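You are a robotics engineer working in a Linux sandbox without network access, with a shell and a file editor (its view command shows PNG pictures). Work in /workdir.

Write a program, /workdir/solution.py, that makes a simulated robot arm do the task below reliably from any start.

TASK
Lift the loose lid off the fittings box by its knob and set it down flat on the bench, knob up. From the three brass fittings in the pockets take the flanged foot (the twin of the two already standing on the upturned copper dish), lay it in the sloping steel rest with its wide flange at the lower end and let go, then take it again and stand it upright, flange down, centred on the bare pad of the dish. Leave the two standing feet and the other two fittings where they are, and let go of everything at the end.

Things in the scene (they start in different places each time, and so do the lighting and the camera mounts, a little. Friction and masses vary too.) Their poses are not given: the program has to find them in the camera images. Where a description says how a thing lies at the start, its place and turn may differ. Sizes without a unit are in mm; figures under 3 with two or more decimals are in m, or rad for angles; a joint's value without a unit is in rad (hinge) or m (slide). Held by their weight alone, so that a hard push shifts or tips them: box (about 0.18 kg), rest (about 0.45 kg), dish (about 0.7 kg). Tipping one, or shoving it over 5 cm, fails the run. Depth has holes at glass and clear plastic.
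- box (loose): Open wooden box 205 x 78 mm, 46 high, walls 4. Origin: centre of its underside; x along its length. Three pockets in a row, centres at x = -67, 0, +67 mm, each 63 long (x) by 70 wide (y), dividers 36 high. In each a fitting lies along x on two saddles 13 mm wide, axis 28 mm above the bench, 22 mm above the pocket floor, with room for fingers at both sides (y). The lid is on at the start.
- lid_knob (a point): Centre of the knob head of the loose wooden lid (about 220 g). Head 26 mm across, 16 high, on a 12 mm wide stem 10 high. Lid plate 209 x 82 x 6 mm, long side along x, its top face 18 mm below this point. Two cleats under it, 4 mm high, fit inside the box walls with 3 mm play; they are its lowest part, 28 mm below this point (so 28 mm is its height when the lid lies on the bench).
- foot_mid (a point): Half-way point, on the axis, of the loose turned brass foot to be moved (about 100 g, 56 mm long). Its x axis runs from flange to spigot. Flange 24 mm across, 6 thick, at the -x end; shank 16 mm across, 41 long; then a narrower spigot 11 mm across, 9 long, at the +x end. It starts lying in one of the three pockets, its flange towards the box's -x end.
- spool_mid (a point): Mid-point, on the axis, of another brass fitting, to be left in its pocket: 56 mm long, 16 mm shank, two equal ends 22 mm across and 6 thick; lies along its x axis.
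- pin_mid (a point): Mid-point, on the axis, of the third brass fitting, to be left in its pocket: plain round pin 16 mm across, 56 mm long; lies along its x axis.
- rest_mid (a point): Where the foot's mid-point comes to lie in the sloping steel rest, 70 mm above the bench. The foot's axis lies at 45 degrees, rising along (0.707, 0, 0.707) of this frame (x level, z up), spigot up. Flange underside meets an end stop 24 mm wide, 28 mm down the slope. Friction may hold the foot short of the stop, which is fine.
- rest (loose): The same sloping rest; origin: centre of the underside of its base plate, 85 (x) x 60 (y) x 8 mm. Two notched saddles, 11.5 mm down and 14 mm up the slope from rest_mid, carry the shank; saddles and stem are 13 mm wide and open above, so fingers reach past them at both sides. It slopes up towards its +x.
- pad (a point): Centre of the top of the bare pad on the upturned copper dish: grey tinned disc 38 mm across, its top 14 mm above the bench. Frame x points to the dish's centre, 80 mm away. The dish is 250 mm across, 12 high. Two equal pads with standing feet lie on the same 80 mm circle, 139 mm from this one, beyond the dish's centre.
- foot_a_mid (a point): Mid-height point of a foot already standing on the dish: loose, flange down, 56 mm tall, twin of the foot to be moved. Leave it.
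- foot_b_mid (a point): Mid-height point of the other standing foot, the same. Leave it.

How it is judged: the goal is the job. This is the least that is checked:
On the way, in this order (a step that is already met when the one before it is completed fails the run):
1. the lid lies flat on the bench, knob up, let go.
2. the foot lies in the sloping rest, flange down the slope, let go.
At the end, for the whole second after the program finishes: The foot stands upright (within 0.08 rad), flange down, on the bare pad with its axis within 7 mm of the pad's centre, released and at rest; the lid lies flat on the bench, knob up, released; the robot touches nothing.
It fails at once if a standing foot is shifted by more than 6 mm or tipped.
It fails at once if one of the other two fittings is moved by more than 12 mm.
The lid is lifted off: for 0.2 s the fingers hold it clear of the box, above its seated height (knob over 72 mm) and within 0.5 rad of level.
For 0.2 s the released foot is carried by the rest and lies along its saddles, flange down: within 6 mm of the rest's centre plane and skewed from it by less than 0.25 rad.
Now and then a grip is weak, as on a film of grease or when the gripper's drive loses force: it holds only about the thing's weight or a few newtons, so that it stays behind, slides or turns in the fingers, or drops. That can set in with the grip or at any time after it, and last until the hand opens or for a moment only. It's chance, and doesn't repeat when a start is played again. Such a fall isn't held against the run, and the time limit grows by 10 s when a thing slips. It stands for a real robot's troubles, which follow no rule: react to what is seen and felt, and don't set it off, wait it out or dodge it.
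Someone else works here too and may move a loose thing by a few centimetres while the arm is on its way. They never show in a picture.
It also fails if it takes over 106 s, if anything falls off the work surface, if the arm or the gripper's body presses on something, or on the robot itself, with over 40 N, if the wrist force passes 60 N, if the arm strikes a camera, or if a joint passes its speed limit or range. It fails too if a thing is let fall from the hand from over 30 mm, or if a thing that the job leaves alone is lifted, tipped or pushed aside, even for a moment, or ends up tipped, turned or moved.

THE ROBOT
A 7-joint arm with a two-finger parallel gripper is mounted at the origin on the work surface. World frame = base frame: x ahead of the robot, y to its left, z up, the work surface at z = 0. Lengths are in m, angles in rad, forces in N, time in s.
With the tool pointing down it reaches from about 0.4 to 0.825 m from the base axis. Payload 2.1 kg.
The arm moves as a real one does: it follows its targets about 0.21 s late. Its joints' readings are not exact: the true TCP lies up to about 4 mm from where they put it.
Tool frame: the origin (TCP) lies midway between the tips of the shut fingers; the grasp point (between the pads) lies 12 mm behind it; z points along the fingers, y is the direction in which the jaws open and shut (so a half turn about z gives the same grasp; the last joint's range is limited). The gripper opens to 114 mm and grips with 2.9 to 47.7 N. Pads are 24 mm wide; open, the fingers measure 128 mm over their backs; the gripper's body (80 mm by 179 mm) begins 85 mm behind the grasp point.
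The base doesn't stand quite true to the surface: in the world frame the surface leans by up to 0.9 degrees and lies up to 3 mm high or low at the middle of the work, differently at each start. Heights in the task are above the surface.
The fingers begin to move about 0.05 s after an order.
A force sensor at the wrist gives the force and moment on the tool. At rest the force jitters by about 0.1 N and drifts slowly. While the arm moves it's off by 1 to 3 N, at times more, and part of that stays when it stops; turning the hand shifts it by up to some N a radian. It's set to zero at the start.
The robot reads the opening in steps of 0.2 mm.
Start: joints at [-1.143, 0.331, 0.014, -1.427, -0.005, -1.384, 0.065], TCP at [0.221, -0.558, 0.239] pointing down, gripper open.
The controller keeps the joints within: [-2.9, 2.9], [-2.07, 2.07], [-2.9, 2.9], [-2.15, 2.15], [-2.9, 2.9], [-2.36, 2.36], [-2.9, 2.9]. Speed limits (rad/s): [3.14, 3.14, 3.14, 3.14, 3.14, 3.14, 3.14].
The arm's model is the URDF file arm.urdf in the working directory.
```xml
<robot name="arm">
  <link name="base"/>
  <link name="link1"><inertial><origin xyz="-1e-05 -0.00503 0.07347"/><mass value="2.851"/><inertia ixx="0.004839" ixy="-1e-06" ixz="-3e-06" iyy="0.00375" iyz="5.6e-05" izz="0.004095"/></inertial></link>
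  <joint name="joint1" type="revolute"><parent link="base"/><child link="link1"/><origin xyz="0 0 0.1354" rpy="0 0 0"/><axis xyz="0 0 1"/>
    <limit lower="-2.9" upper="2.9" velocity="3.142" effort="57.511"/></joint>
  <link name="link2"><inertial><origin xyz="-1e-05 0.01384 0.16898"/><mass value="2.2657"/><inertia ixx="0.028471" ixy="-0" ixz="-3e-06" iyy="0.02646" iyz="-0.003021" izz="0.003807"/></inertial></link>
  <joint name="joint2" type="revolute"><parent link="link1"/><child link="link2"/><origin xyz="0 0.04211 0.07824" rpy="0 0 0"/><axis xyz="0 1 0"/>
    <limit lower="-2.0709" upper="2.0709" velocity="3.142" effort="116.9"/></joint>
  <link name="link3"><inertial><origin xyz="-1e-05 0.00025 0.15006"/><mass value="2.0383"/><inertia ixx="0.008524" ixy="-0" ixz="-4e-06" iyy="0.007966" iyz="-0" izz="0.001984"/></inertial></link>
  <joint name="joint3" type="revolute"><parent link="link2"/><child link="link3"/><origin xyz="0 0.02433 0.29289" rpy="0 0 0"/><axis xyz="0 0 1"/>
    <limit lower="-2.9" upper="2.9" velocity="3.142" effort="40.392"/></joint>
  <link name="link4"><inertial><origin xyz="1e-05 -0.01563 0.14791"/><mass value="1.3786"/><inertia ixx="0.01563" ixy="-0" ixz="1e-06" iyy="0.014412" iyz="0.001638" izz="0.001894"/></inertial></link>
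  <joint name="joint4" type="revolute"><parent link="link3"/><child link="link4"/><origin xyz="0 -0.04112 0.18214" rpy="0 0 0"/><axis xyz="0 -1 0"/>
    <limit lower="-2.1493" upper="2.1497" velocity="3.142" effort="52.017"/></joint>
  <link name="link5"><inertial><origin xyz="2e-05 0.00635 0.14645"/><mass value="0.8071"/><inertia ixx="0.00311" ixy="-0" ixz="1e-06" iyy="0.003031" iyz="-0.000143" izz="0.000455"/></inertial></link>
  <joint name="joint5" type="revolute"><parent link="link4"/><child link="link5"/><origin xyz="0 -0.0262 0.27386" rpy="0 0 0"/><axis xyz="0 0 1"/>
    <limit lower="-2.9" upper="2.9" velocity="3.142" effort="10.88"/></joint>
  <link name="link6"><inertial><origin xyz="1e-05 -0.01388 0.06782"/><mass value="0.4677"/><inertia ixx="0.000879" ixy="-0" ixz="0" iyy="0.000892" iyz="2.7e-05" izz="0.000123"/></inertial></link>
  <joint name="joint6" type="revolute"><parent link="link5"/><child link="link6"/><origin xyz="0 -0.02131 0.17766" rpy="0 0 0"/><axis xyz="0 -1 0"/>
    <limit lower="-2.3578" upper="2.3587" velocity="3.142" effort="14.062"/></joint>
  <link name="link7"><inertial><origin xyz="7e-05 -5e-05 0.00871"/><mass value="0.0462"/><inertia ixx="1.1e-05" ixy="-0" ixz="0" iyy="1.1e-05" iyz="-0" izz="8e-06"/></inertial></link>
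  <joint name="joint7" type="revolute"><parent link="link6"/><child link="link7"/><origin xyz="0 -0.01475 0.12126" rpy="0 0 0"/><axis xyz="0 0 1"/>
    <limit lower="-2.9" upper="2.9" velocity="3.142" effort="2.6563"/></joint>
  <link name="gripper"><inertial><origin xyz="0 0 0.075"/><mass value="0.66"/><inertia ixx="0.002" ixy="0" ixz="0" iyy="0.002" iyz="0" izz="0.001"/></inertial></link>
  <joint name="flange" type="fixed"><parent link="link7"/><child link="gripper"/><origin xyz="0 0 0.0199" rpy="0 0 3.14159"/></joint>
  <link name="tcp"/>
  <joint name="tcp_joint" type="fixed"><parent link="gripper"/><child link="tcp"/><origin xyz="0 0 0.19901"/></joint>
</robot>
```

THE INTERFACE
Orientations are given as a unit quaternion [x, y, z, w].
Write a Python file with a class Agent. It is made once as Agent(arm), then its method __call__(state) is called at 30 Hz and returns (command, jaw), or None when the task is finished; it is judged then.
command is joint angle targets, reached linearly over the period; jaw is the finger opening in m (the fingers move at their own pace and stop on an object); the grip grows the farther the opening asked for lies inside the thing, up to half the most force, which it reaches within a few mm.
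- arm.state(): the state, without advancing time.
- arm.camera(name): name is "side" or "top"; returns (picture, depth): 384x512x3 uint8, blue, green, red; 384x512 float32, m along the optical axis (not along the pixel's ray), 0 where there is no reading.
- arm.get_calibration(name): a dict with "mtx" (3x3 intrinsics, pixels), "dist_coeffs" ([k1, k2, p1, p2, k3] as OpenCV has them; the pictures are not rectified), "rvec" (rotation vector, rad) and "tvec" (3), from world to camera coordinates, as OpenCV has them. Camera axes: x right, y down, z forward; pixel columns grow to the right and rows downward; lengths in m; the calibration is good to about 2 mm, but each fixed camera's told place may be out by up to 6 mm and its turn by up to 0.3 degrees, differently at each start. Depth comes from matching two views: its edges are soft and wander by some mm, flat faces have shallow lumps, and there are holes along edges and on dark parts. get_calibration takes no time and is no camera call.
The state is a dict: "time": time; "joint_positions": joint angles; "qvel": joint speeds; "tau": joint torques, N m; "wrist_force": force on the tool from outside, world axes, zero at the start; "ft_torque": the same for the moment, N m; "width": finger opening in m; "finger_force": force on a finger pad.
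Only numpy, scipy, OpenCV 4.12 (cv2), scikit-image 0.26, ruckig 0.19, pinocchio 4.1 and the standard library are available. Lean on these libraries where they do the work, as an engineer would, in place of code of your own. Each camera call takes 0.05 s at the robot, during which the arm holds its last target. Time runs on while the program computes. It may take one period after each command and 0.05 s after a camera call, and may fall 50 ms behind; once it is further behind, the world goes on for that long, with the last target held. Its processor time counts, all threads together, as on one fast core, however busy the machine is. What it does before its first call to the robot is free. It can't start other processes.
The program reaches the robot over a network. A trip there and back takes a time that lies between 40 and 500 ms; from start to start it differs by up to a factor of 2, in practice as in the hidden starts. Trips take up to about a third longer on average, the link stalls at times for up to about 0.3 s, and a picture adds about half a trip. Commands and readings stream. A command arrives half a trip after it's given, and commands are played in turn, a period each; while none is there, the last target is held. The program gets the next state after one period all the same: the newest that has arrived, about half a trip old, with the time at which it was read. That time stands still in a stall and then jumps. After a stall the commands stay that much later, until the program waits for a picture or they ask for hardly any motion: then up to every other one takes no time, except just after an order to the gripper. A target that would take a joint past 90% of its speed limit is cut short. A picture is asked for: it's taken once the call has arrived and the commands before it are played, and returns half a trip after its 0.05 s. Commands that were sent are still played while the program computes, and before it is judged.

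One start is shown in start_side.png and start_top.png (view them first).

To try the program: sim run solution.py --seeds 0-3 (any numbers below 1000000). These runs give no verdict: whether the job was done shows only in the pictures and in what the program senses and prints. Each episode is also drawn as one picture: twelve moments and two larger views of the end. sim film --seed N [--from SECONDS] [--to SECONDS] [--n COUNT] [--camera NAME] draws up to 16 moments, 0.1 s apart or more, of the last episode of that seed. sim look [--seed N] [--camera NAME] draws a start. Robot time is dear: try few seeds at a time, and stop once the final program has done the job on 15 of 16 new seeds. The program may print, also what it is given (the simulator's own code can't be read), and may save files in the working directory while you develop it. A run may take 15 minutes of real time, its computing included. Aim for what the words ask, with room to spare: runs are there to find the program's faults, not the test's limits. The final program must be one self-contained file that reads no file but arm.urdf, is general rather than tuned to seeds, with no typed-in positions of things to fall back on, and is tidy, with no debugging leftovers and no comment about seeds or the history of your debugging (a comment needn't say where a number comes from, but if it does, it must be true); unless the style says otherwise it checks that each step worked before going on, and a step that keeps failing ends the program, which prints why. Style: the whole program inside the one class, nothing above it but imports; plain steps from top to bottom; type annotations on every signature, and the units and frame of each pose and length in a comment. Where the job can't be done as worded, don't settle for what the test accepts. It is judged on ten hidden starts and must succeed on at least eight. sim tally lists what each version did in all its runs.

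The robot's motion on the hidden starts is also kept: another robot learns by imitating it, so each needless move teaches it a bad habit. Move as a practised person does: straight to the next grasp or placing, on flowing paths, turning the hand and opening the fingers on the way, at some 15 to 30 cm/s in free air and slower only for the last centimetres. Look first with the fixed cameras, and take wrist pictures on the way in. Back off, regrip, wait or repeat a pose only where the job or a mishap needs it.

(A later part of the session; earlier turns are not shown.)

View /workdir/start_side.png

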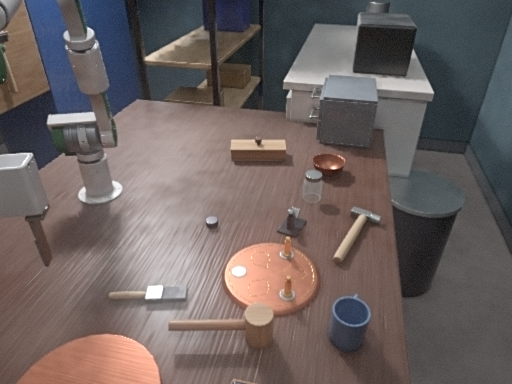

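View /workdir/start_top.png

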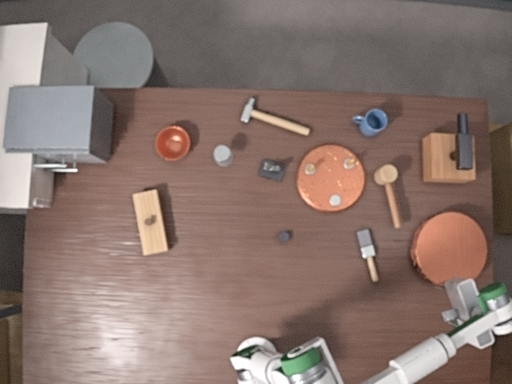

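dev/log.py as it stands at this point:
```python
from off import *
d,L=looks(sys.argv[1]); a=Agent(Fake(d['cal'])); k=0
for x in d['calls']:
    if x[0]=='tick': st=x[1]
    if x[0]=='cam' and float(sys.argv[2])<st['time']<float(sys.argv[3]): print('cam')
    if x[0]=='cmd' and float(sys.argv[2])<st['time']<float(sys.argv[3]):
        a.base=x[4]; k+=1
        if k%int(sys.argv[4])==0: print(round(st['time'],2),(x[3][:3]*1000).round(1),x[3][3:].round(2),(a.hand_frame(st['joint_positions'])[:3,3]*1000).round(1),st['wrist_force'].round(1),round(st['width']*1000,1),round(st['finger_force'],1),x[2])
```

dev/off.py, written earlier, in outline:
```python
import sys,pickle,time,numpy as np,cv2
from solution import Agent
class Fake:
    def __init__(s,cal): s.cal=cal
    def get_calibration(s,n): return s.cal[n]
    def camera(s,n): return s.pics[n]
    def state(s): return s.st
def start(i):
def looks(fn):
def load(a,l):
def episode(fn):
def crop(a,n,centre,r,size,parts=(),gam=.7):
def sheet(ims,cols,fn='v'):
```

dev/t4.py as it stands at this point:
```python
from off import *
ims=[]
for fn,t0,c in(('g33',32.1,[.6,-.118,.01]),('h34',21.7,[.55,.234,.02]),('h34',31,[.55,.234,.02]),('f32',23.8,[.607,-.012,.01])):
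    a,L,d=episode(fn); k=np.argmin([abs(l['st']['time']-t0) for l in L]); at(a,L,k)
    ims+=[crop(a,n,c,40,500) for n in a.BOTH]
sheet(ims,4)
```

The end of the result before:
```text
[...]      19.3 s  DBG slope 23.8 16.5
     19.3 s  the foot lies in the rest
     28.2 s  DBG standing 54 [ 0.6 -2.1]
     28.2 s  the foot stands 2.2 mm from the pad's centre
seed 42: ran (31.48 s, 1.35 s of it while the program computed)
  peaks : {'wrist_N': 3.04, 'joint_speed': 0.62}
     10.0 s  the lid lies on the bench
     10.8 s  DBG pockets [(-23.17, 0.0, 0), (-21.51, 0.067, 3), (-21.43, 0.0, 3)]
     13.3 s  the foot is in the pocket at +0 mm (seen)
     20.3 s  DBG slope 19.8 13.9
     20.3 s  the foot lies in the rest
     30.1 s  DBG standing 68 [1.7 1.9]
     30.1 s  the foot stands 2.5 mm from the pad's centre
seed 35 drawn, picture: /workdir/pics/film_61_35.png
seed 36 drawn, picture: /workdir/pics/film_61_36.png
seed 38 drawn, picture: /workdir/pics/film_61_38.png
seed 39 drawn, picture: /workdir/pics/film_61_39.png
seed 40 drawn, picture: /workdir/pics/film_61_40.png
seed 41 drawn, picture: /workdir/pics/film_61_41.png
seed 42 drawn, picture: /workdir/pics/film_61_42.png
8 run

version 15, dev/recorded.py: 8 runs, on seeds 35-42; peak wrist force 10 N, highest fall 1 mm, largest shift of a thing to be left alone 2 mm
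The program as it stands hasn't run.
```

```bash
cd /workdir && export OMP_NUM_THREADS=1; python dev/log.py c39 7 8.6 3 | cut -c1-125; cat > dev/t4.py <<'E'
from off import *
d,L=looks('c37'); a=Agent(Fake(d['cal'])); L[0]['st']=d['calls'][0][1]; load(a,L[0])
for n in a.BOTH: a.level(n)
r=a.detect(); print(r,[a.search(a.pad_model,[r[2]],a.grid(.024),[n]) for n in a.BOTH])
ims=[crop(a,n,r[2],45,400,P,gam=1.5) for n in a.BOTH for P in ((),a.pad_model(r[2],0))]
for fn in('c35','c38','c39','c42'):
    a,L,d=episode(fn); at(a,L,len(L)-1); f=a.spot_standing(a.pad[:2],.014)
    for n in a.BOTH: ims+=[crop(a,n,f,20,400,gam=1.3),crop(a,n,f,20,400,a.foot_model(f,eye(a,n))+a.pad_model(a.pad,0),gam=1.3)]
sheet(ims,4)
E
python dev/t4.py
```

View /workdir/pics/v.png

```text
7.08 [511.  393.4  58. ] [-1.55  0.  ] [511.  393.5  58.3] [0.2 0.2 0.2] 43.6 0.0 0.023
7.17 [511.  393.4  58. ] [-1.55  0.  ] [511.1 393.4  58.2] [0.1 0.1 0.3] 31.5 0.0 0.023
7.28 [511.  393.4  58. ] [-1.55  0.  ] [510.9 393.4  58.1] [-0.1  0.1  0.4] 25.4 23.9 0.023
7.36 [511.  393.4  58.5] [-1.55  0.  ] [510.9 393.4  58.1] [0.  0.2 0.4] 25.4 23.8 0.023
7.46 [511.  393.4  59.7] [-1.55  0.  ] [511.  393.4  58.1] [-0.1  0.1  0.5] 25.9 5.7 0.023
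7.58 [511.  393.4  60.1] [-1.55  0.  ] [511.  393.4  58.1] [0.  0.1 0.6] 25.9 4.2 0.023
7.67 [511.  393.4  60.1] [-1.55  0.  ] [511.  393.4  58.1] [-0.   0.1  0.4] 25.9 4.2 0.023
7.76 [511.  393.4  60.1] [-1.55  0.  ] [511.  393.4  58.2] [0.4 0.4 0.2] 25.9 4.2 0.023
7.88 [511.  393.4  60.1] [-1.55  0.  ] [511.  393.4  58.1] [0.2 0.5 0.1] 25.9 4.2 0.023
7.97 [511.  393.4  60.1] [-1.55  0.  ] [511.  393.4  58.1] [0.3 0.4 0.2] 25.9 4.2 0.023
8.07 [511.  393.4  60.1] [-1.55  0.  ] [511.  393.4  58.1] [0.4 0.3 0. ] 25.9 4.2 0.023
8.12 [511.  393.4  59.9] [-1.55  0.  ] [511.  393.4  58.2] [0.3 0.4 0.1] 25.9 4.2 0.023
8.12 [511.  393.4  59.2] [-1.55  0.  ] [511.  393.4  58.2] [0.3 0.4 0.1] 25.9 4.2 0.023
8.38 [511.  393.4  58.4] [-1.55  0.  ] [510.5 392.8  58.3] [ 0.8  0.3 -0.3] 25.9 4.2 0.023
8.47 [511.  393.4  58. ] [-1.55  0.  ] [510.6 392.7  58.8] [ 0.5 -0.  -0.2] 25.9 4.2 0.023
8.58 [511.  393.4  58. ] [-1.55  0.  ] [510.6 392.7  59.2] [ 0.3  0.2 -0.1] 25.9 4.2 0.046
(array([0.492, 0.4  , 0.   , 0.175, 0.   ]), array([ 0.668, -0.004,  0.   , -1.396,  0.   ]), array([ 0.46 , -0.256,  0.   ,  0.   ,  0.   ]), array([ 0.536, -0.232,  0.   ,  1.396,  0.   ])) [(array([ 0.46 , -0.256,  0.   ,  0.   ,  0.   ]), np.float32(0.9055962)), (array([ 0.444, -0.278,  0.   ,  0.   ,  0.   ]), np.float32(0.116741285))]
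 29.1 s  DBG standing 67 [ 3.1 -2.8]
 32.1 s  DBG standing 36 [0.7 4.5]
 36.6 s  DBG standing 51 [ 1.  -4.2]
 30.1 s  DBG standing 68 [1.7 1.9]
```

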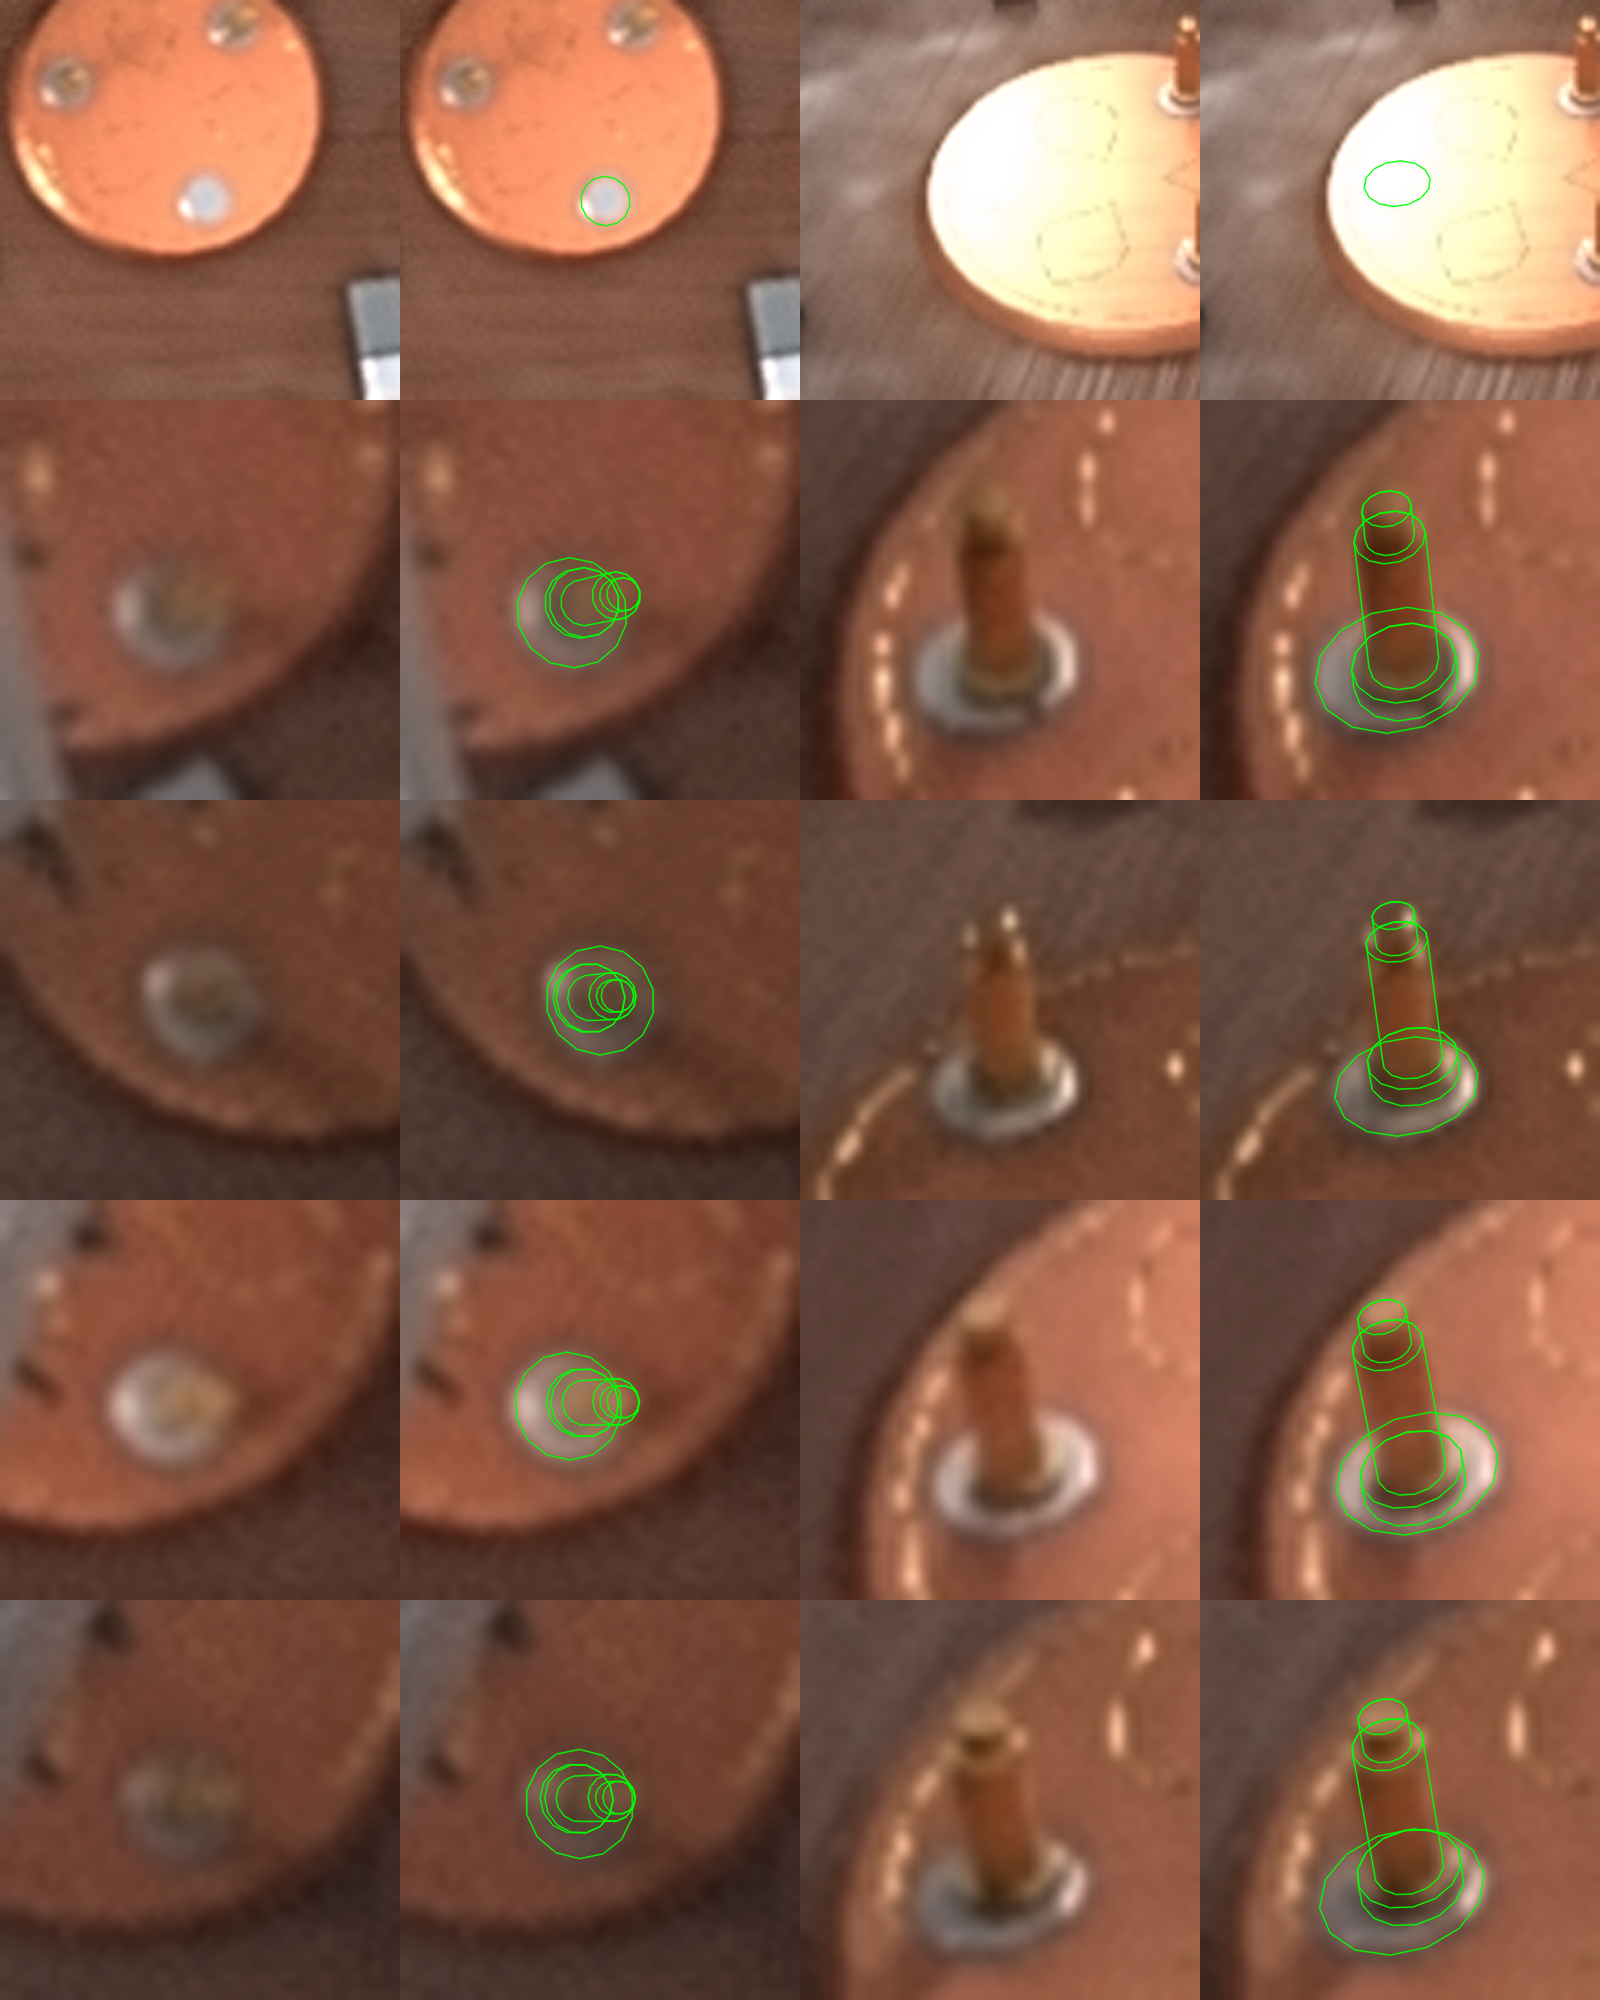

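```bash
cd /workdir && export OMP_NUM_THREADS=1; cat > dev/t4.py <<'E'
from off import *
def disc(r,z,n=40):
    rim=r*np.exp(2j*np.pi*np.arange(n)/n); return np.c_[rim.real,rim.imag,np.full(n,z)]/1000
A=[]
for i in list(range(12))+[f'c{j}' for j in range(30,37)]:
    a=start(i) if type(i)==int else episode(i)[0]
    if type(i)==int: a.survey()
    a.p={n:a.fit(a.pad_model,a.pad,[.02,.02,0,0,0],[n]) for n in a.BOTH}; A.append(a)
for rt,zb in ((125,0),(122,0),(120,0),(120,6),(117,6),(122,6)):
    R=[]
    for a in A:
        m=lambda p,e:a.placed(a.frame(p),[disc(rt,12),np.vstack([disc(rt,12),disc(125,0),disc(125,zb)])])
        t=time.process_time(); d={n:a.fit(m,a.dish,[.02,.02,0,0,0],[n]) for n in a.BOTH}; t=time.process_time()-t
        R.append(np.r_[(d['side']-d['top']-a.p['side']+a.p['top'])[:2],[np.linalg.norm((d[n]-a.p[n])[:2])-.08 for n in a.BOTH],(a.p['side']-a.p['top'])[:2],t/1000]*1000)
    R=np.array(R); print(rt,zb,R.mean(0).round(2),R.std(0).round(2))
rt,zb=120,6
sheet([crop(a,n,a.dish,75 if n=='side' else 45,600,P) for a in A[:3] for n in a.BOTH for P in ((),a.placed(a.frame(a.fit(lambda p,e:a.placed(a.frame(p),[disc(rt,12),np.vstack([disc(rt,12),disc(125,0),disc(125,zb)])]),a.dish,[.02,.02,0,0,0])),[disc(rt,12),np.vstack([disc(rt,12),disc(125,0),disc(125,zb)])]))][:8],4)
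E
python dev/t4.py; cat > dev/t5.py <<'E'
from off import *
Agent.say=lambda s,t:None
R=[]
for i in [20,21,22,23,24,25,26,27,28,30,31,32,33,34,35,36,38,39,40,41,42]:
    a,L,d=episode(f'c{i}'); at(a,L,4); a.rest=a.find_again(a.rest_model,a.rest)[0]
    B=[L[k]['cmd'][4][:3,3]*1000 for k in range(3,8)]
    at(a,L,7); f=a.spot_standing(a.pad[:2],.014); e=(f-a.pad)[:2]*1000; e[1]-=2*(i>=35)
    c=[x for x in d['calls'] if x[0]=='cmd']; yaw=L[6]['cmd'][3][3]
    R.append(np.r_[e,(B[2]-B[1])/.85,(B[3]-B[2])/.5,(B[4]-B[3])/.85,yaw,L[5]['cmd'][3][3],a.rest[:2],a.pad[:2]]); print(i,R[-1].round(1))
R=np.array(R); print(R.mean(0).round(2),R.std(0).round(2),np.corrcoef(R.T)[:2].round(2),sep='\n'); np.save('data/reg.npy',R)
E
python dev/t5.py
```

View /workdir/pics/v.png

```text
125 0 [ 1.8  -2.44 -0.12  2.11  0.04 -0.15  0.1 ] [3.95 6.01 1.35 4.34 0.17 0.21 0.01]
122 0 [ 2.06 -4.2  -0.47  1.83  0.04 -0.15  0.08] [3.23 4.54 1.45 2.91 0.17 0.21 0.01]
120 0 [ 1.98 -4.36 -0.65  1.44  0.04 -0.15  0.08] [2.46 3.17 1.62 2.13 0.17 0.21 0.01]
120 6 [ 1.76 -4.4  -0.58  1.31  0.04 -0.15  0.08] [2.41 3.11 1.59 2.1  0.17 0.21 0.02]
117 6 [ 0.99 -3.86 -0.74  0.17  0.04 -0.15  0.07] [1.62 1.68 1.41 1.77 0.17 0.21 0.02]
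122 6 [ 1.92 -3.99 -0.39  1.78  0.04 -0.15  0.09] [3.18 4.53 1.41 2.94 0.17 0.21 0.01]
20 [ 1.8 -3.3  0.9  1.6 -1.3  0.  -0.9 -0.5 -0.2  1.3  0.9 -1.6 -1.8  0.4 -0.1  0.5 -0.2]
21 [-0.1  1.6 -0.1 -0.  -0.3  0.2 -1.1  0.8  0.5  0.  -3.2 -2.1 -1.3  0.6  0.   0.5 -0.2]
22 [ 1.5 -4.4 -0.9 -0.1 -0.   0.8 -0.7 -0.2  2.2  1.5 -3.2 -1.8 -1.8  0.5 -0.   0.5 -0.3]
23 [ 1.9 -0.2 -1.3  0.7 -1.3  0.  -0.4  0.5  0.6  0.2 -0.9 -1.7 -2.1  0.6 -0.   0.6 -0.3]
24 [ 2.  -4.   0.4 -3.1 -0.6  0.4  1.2  1.3  0.6  1.7 -1.6 -1.7 -1.5  0.5  0.   0.5 -0.4]
25 [ 0.5  0.3 -0.5 -2.9 -0.4 -0.  -1.2 -0.2  0.7 -0.4 -0.5 -2.  -1.8  0.5 -0.   0.4 -0.3]
26 [ 1.7 -2.1 -0.1 -1.7  0.1  1.2 -1.3  1.1 -1.5  2.2 -2.1 -1.6 -1.6  0.5  0.1  0.5 -0.2]
27 [ 0.5 -3.3 -1.4  0.5 -0.3  0.4 -1.   0.1  1.8 -0.7  1.5 -1.8 -1.5  0.6  0.   0.5 -0.3]
28 [ 1.6 -2.3 -1.   0.4 -0.3  0.7 -0.3  0.4  2.2  1.5 -1.3 -1.6 -1.6  0.6  0.1  0.6 -0.2]
30 [ 0.3 -2.7 -0.5 -0.9  0.5  0.1 -0.9  1.5  2.5  1.6 -2.  -2.4 -1.5  0.7  0.   0.4 -0.2]
31 [ 1.  -0.1  1.4 -1.1 -0.9 -0.4 -1.5  0.8 -0.2 -0.8 -0.9 -1.6 -1.3  0.6  0.   0.6 -0.2]
32 [ 1.8 -3.8 -1.3  1.  -1.2  1.  -0.8  1.8  1.2  1.4 -1.3 -1.5 -2.   0.6 -0.1  0.6 -0.3]
33 [ 1.3 -1.2 -0.8 -0.9 -0.6  0.8 -0.9  1.1 -0.3  0.2 -1.8 -2.2 -1.5  0.6  0.   0.5 -0.2]
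34 [ 2.4 -6.3 -1.5  0.7 -0.1  1.7 -1.8 -0.9  0.5 -1.  -0.2 -1.7 -2.1  0.5 -0.1  0.5 -0.3]
35 [ 3.1 -4.8  0.7  1.4 -1.9 -0.3 -1.8 -0.7  1.2 -1.8  3.4 -1.4 -1.5  0.7 -0.1  0.5 -0.4]
36 [ 1.2 -0.2  1.5 -4.3  0.3  0.8 -1.6  0.9 -0.3 -0.5  0.4 -1.6 -1.6  0.5 -0.1  0.6 -0.3]
38 [ 0.7  2.5  0.3 -3.4  0.6  0.8 -0.1 -0.8  0.3  0.5 -3.  -2.4 -1.4  0.7  0.1  0.4 -0.2]
39 [ 1.  -6.2 -0.2  1.1 -0.9  1.3 -2.7 -1.3  1.2 -2.   3.6 -2.  -1.6  0.6 -0.   0.4 -0.4]
40 [ 2.4 -2.1 -1.9 -0.9 -0.6  0.8 -0.5  1.2  0.8  1.1 -1.2 -1.5 -1.7  0.6  0.1  0.5 -0.3]
41 [ 0.6 -4.1 -0.  -0.1 -1.1  0.1 -0.5  0.7 -0.5  3.1 -0.4 -2.1 -1.5  0.5  0.1  0.4 -0.3]
42 [ 1.7 -0.1  2.2  0.  -0.1  0.4 -1.4  0.2 -0.5 -1.1 -1.1 -2.  -1.2  0.5  0.   0.4 -0.4]
[ 1.39 -2.23 -0.19 -0.57 -0.49  0.51 -0.97  0.38  0.61  0.39 -0.71 -1.83 -1.62  0.57  0.01  0.49 -0.29]
[0.78 2.37 1.07 1.63 0.63 0.52 0.76 0.85 1.   1.34 1.8  0.3  0.23 0.07 0.07 0.07 0.06]
[[ 1.   -0.44 -0.06  0.28 -0.44  0.19  0.   -0.11 -0.08 -0.11  0.29  0.74 -0.39 -0.02 -0.31  0.3  -0.41]
 [-0.44  1.    0.3  -0.53  0.37 -0.34  0.21  0.22 -0.32 -0.03 -0.52 -0.36  0.36  0.17  0.32  0.18  0.34]]
```

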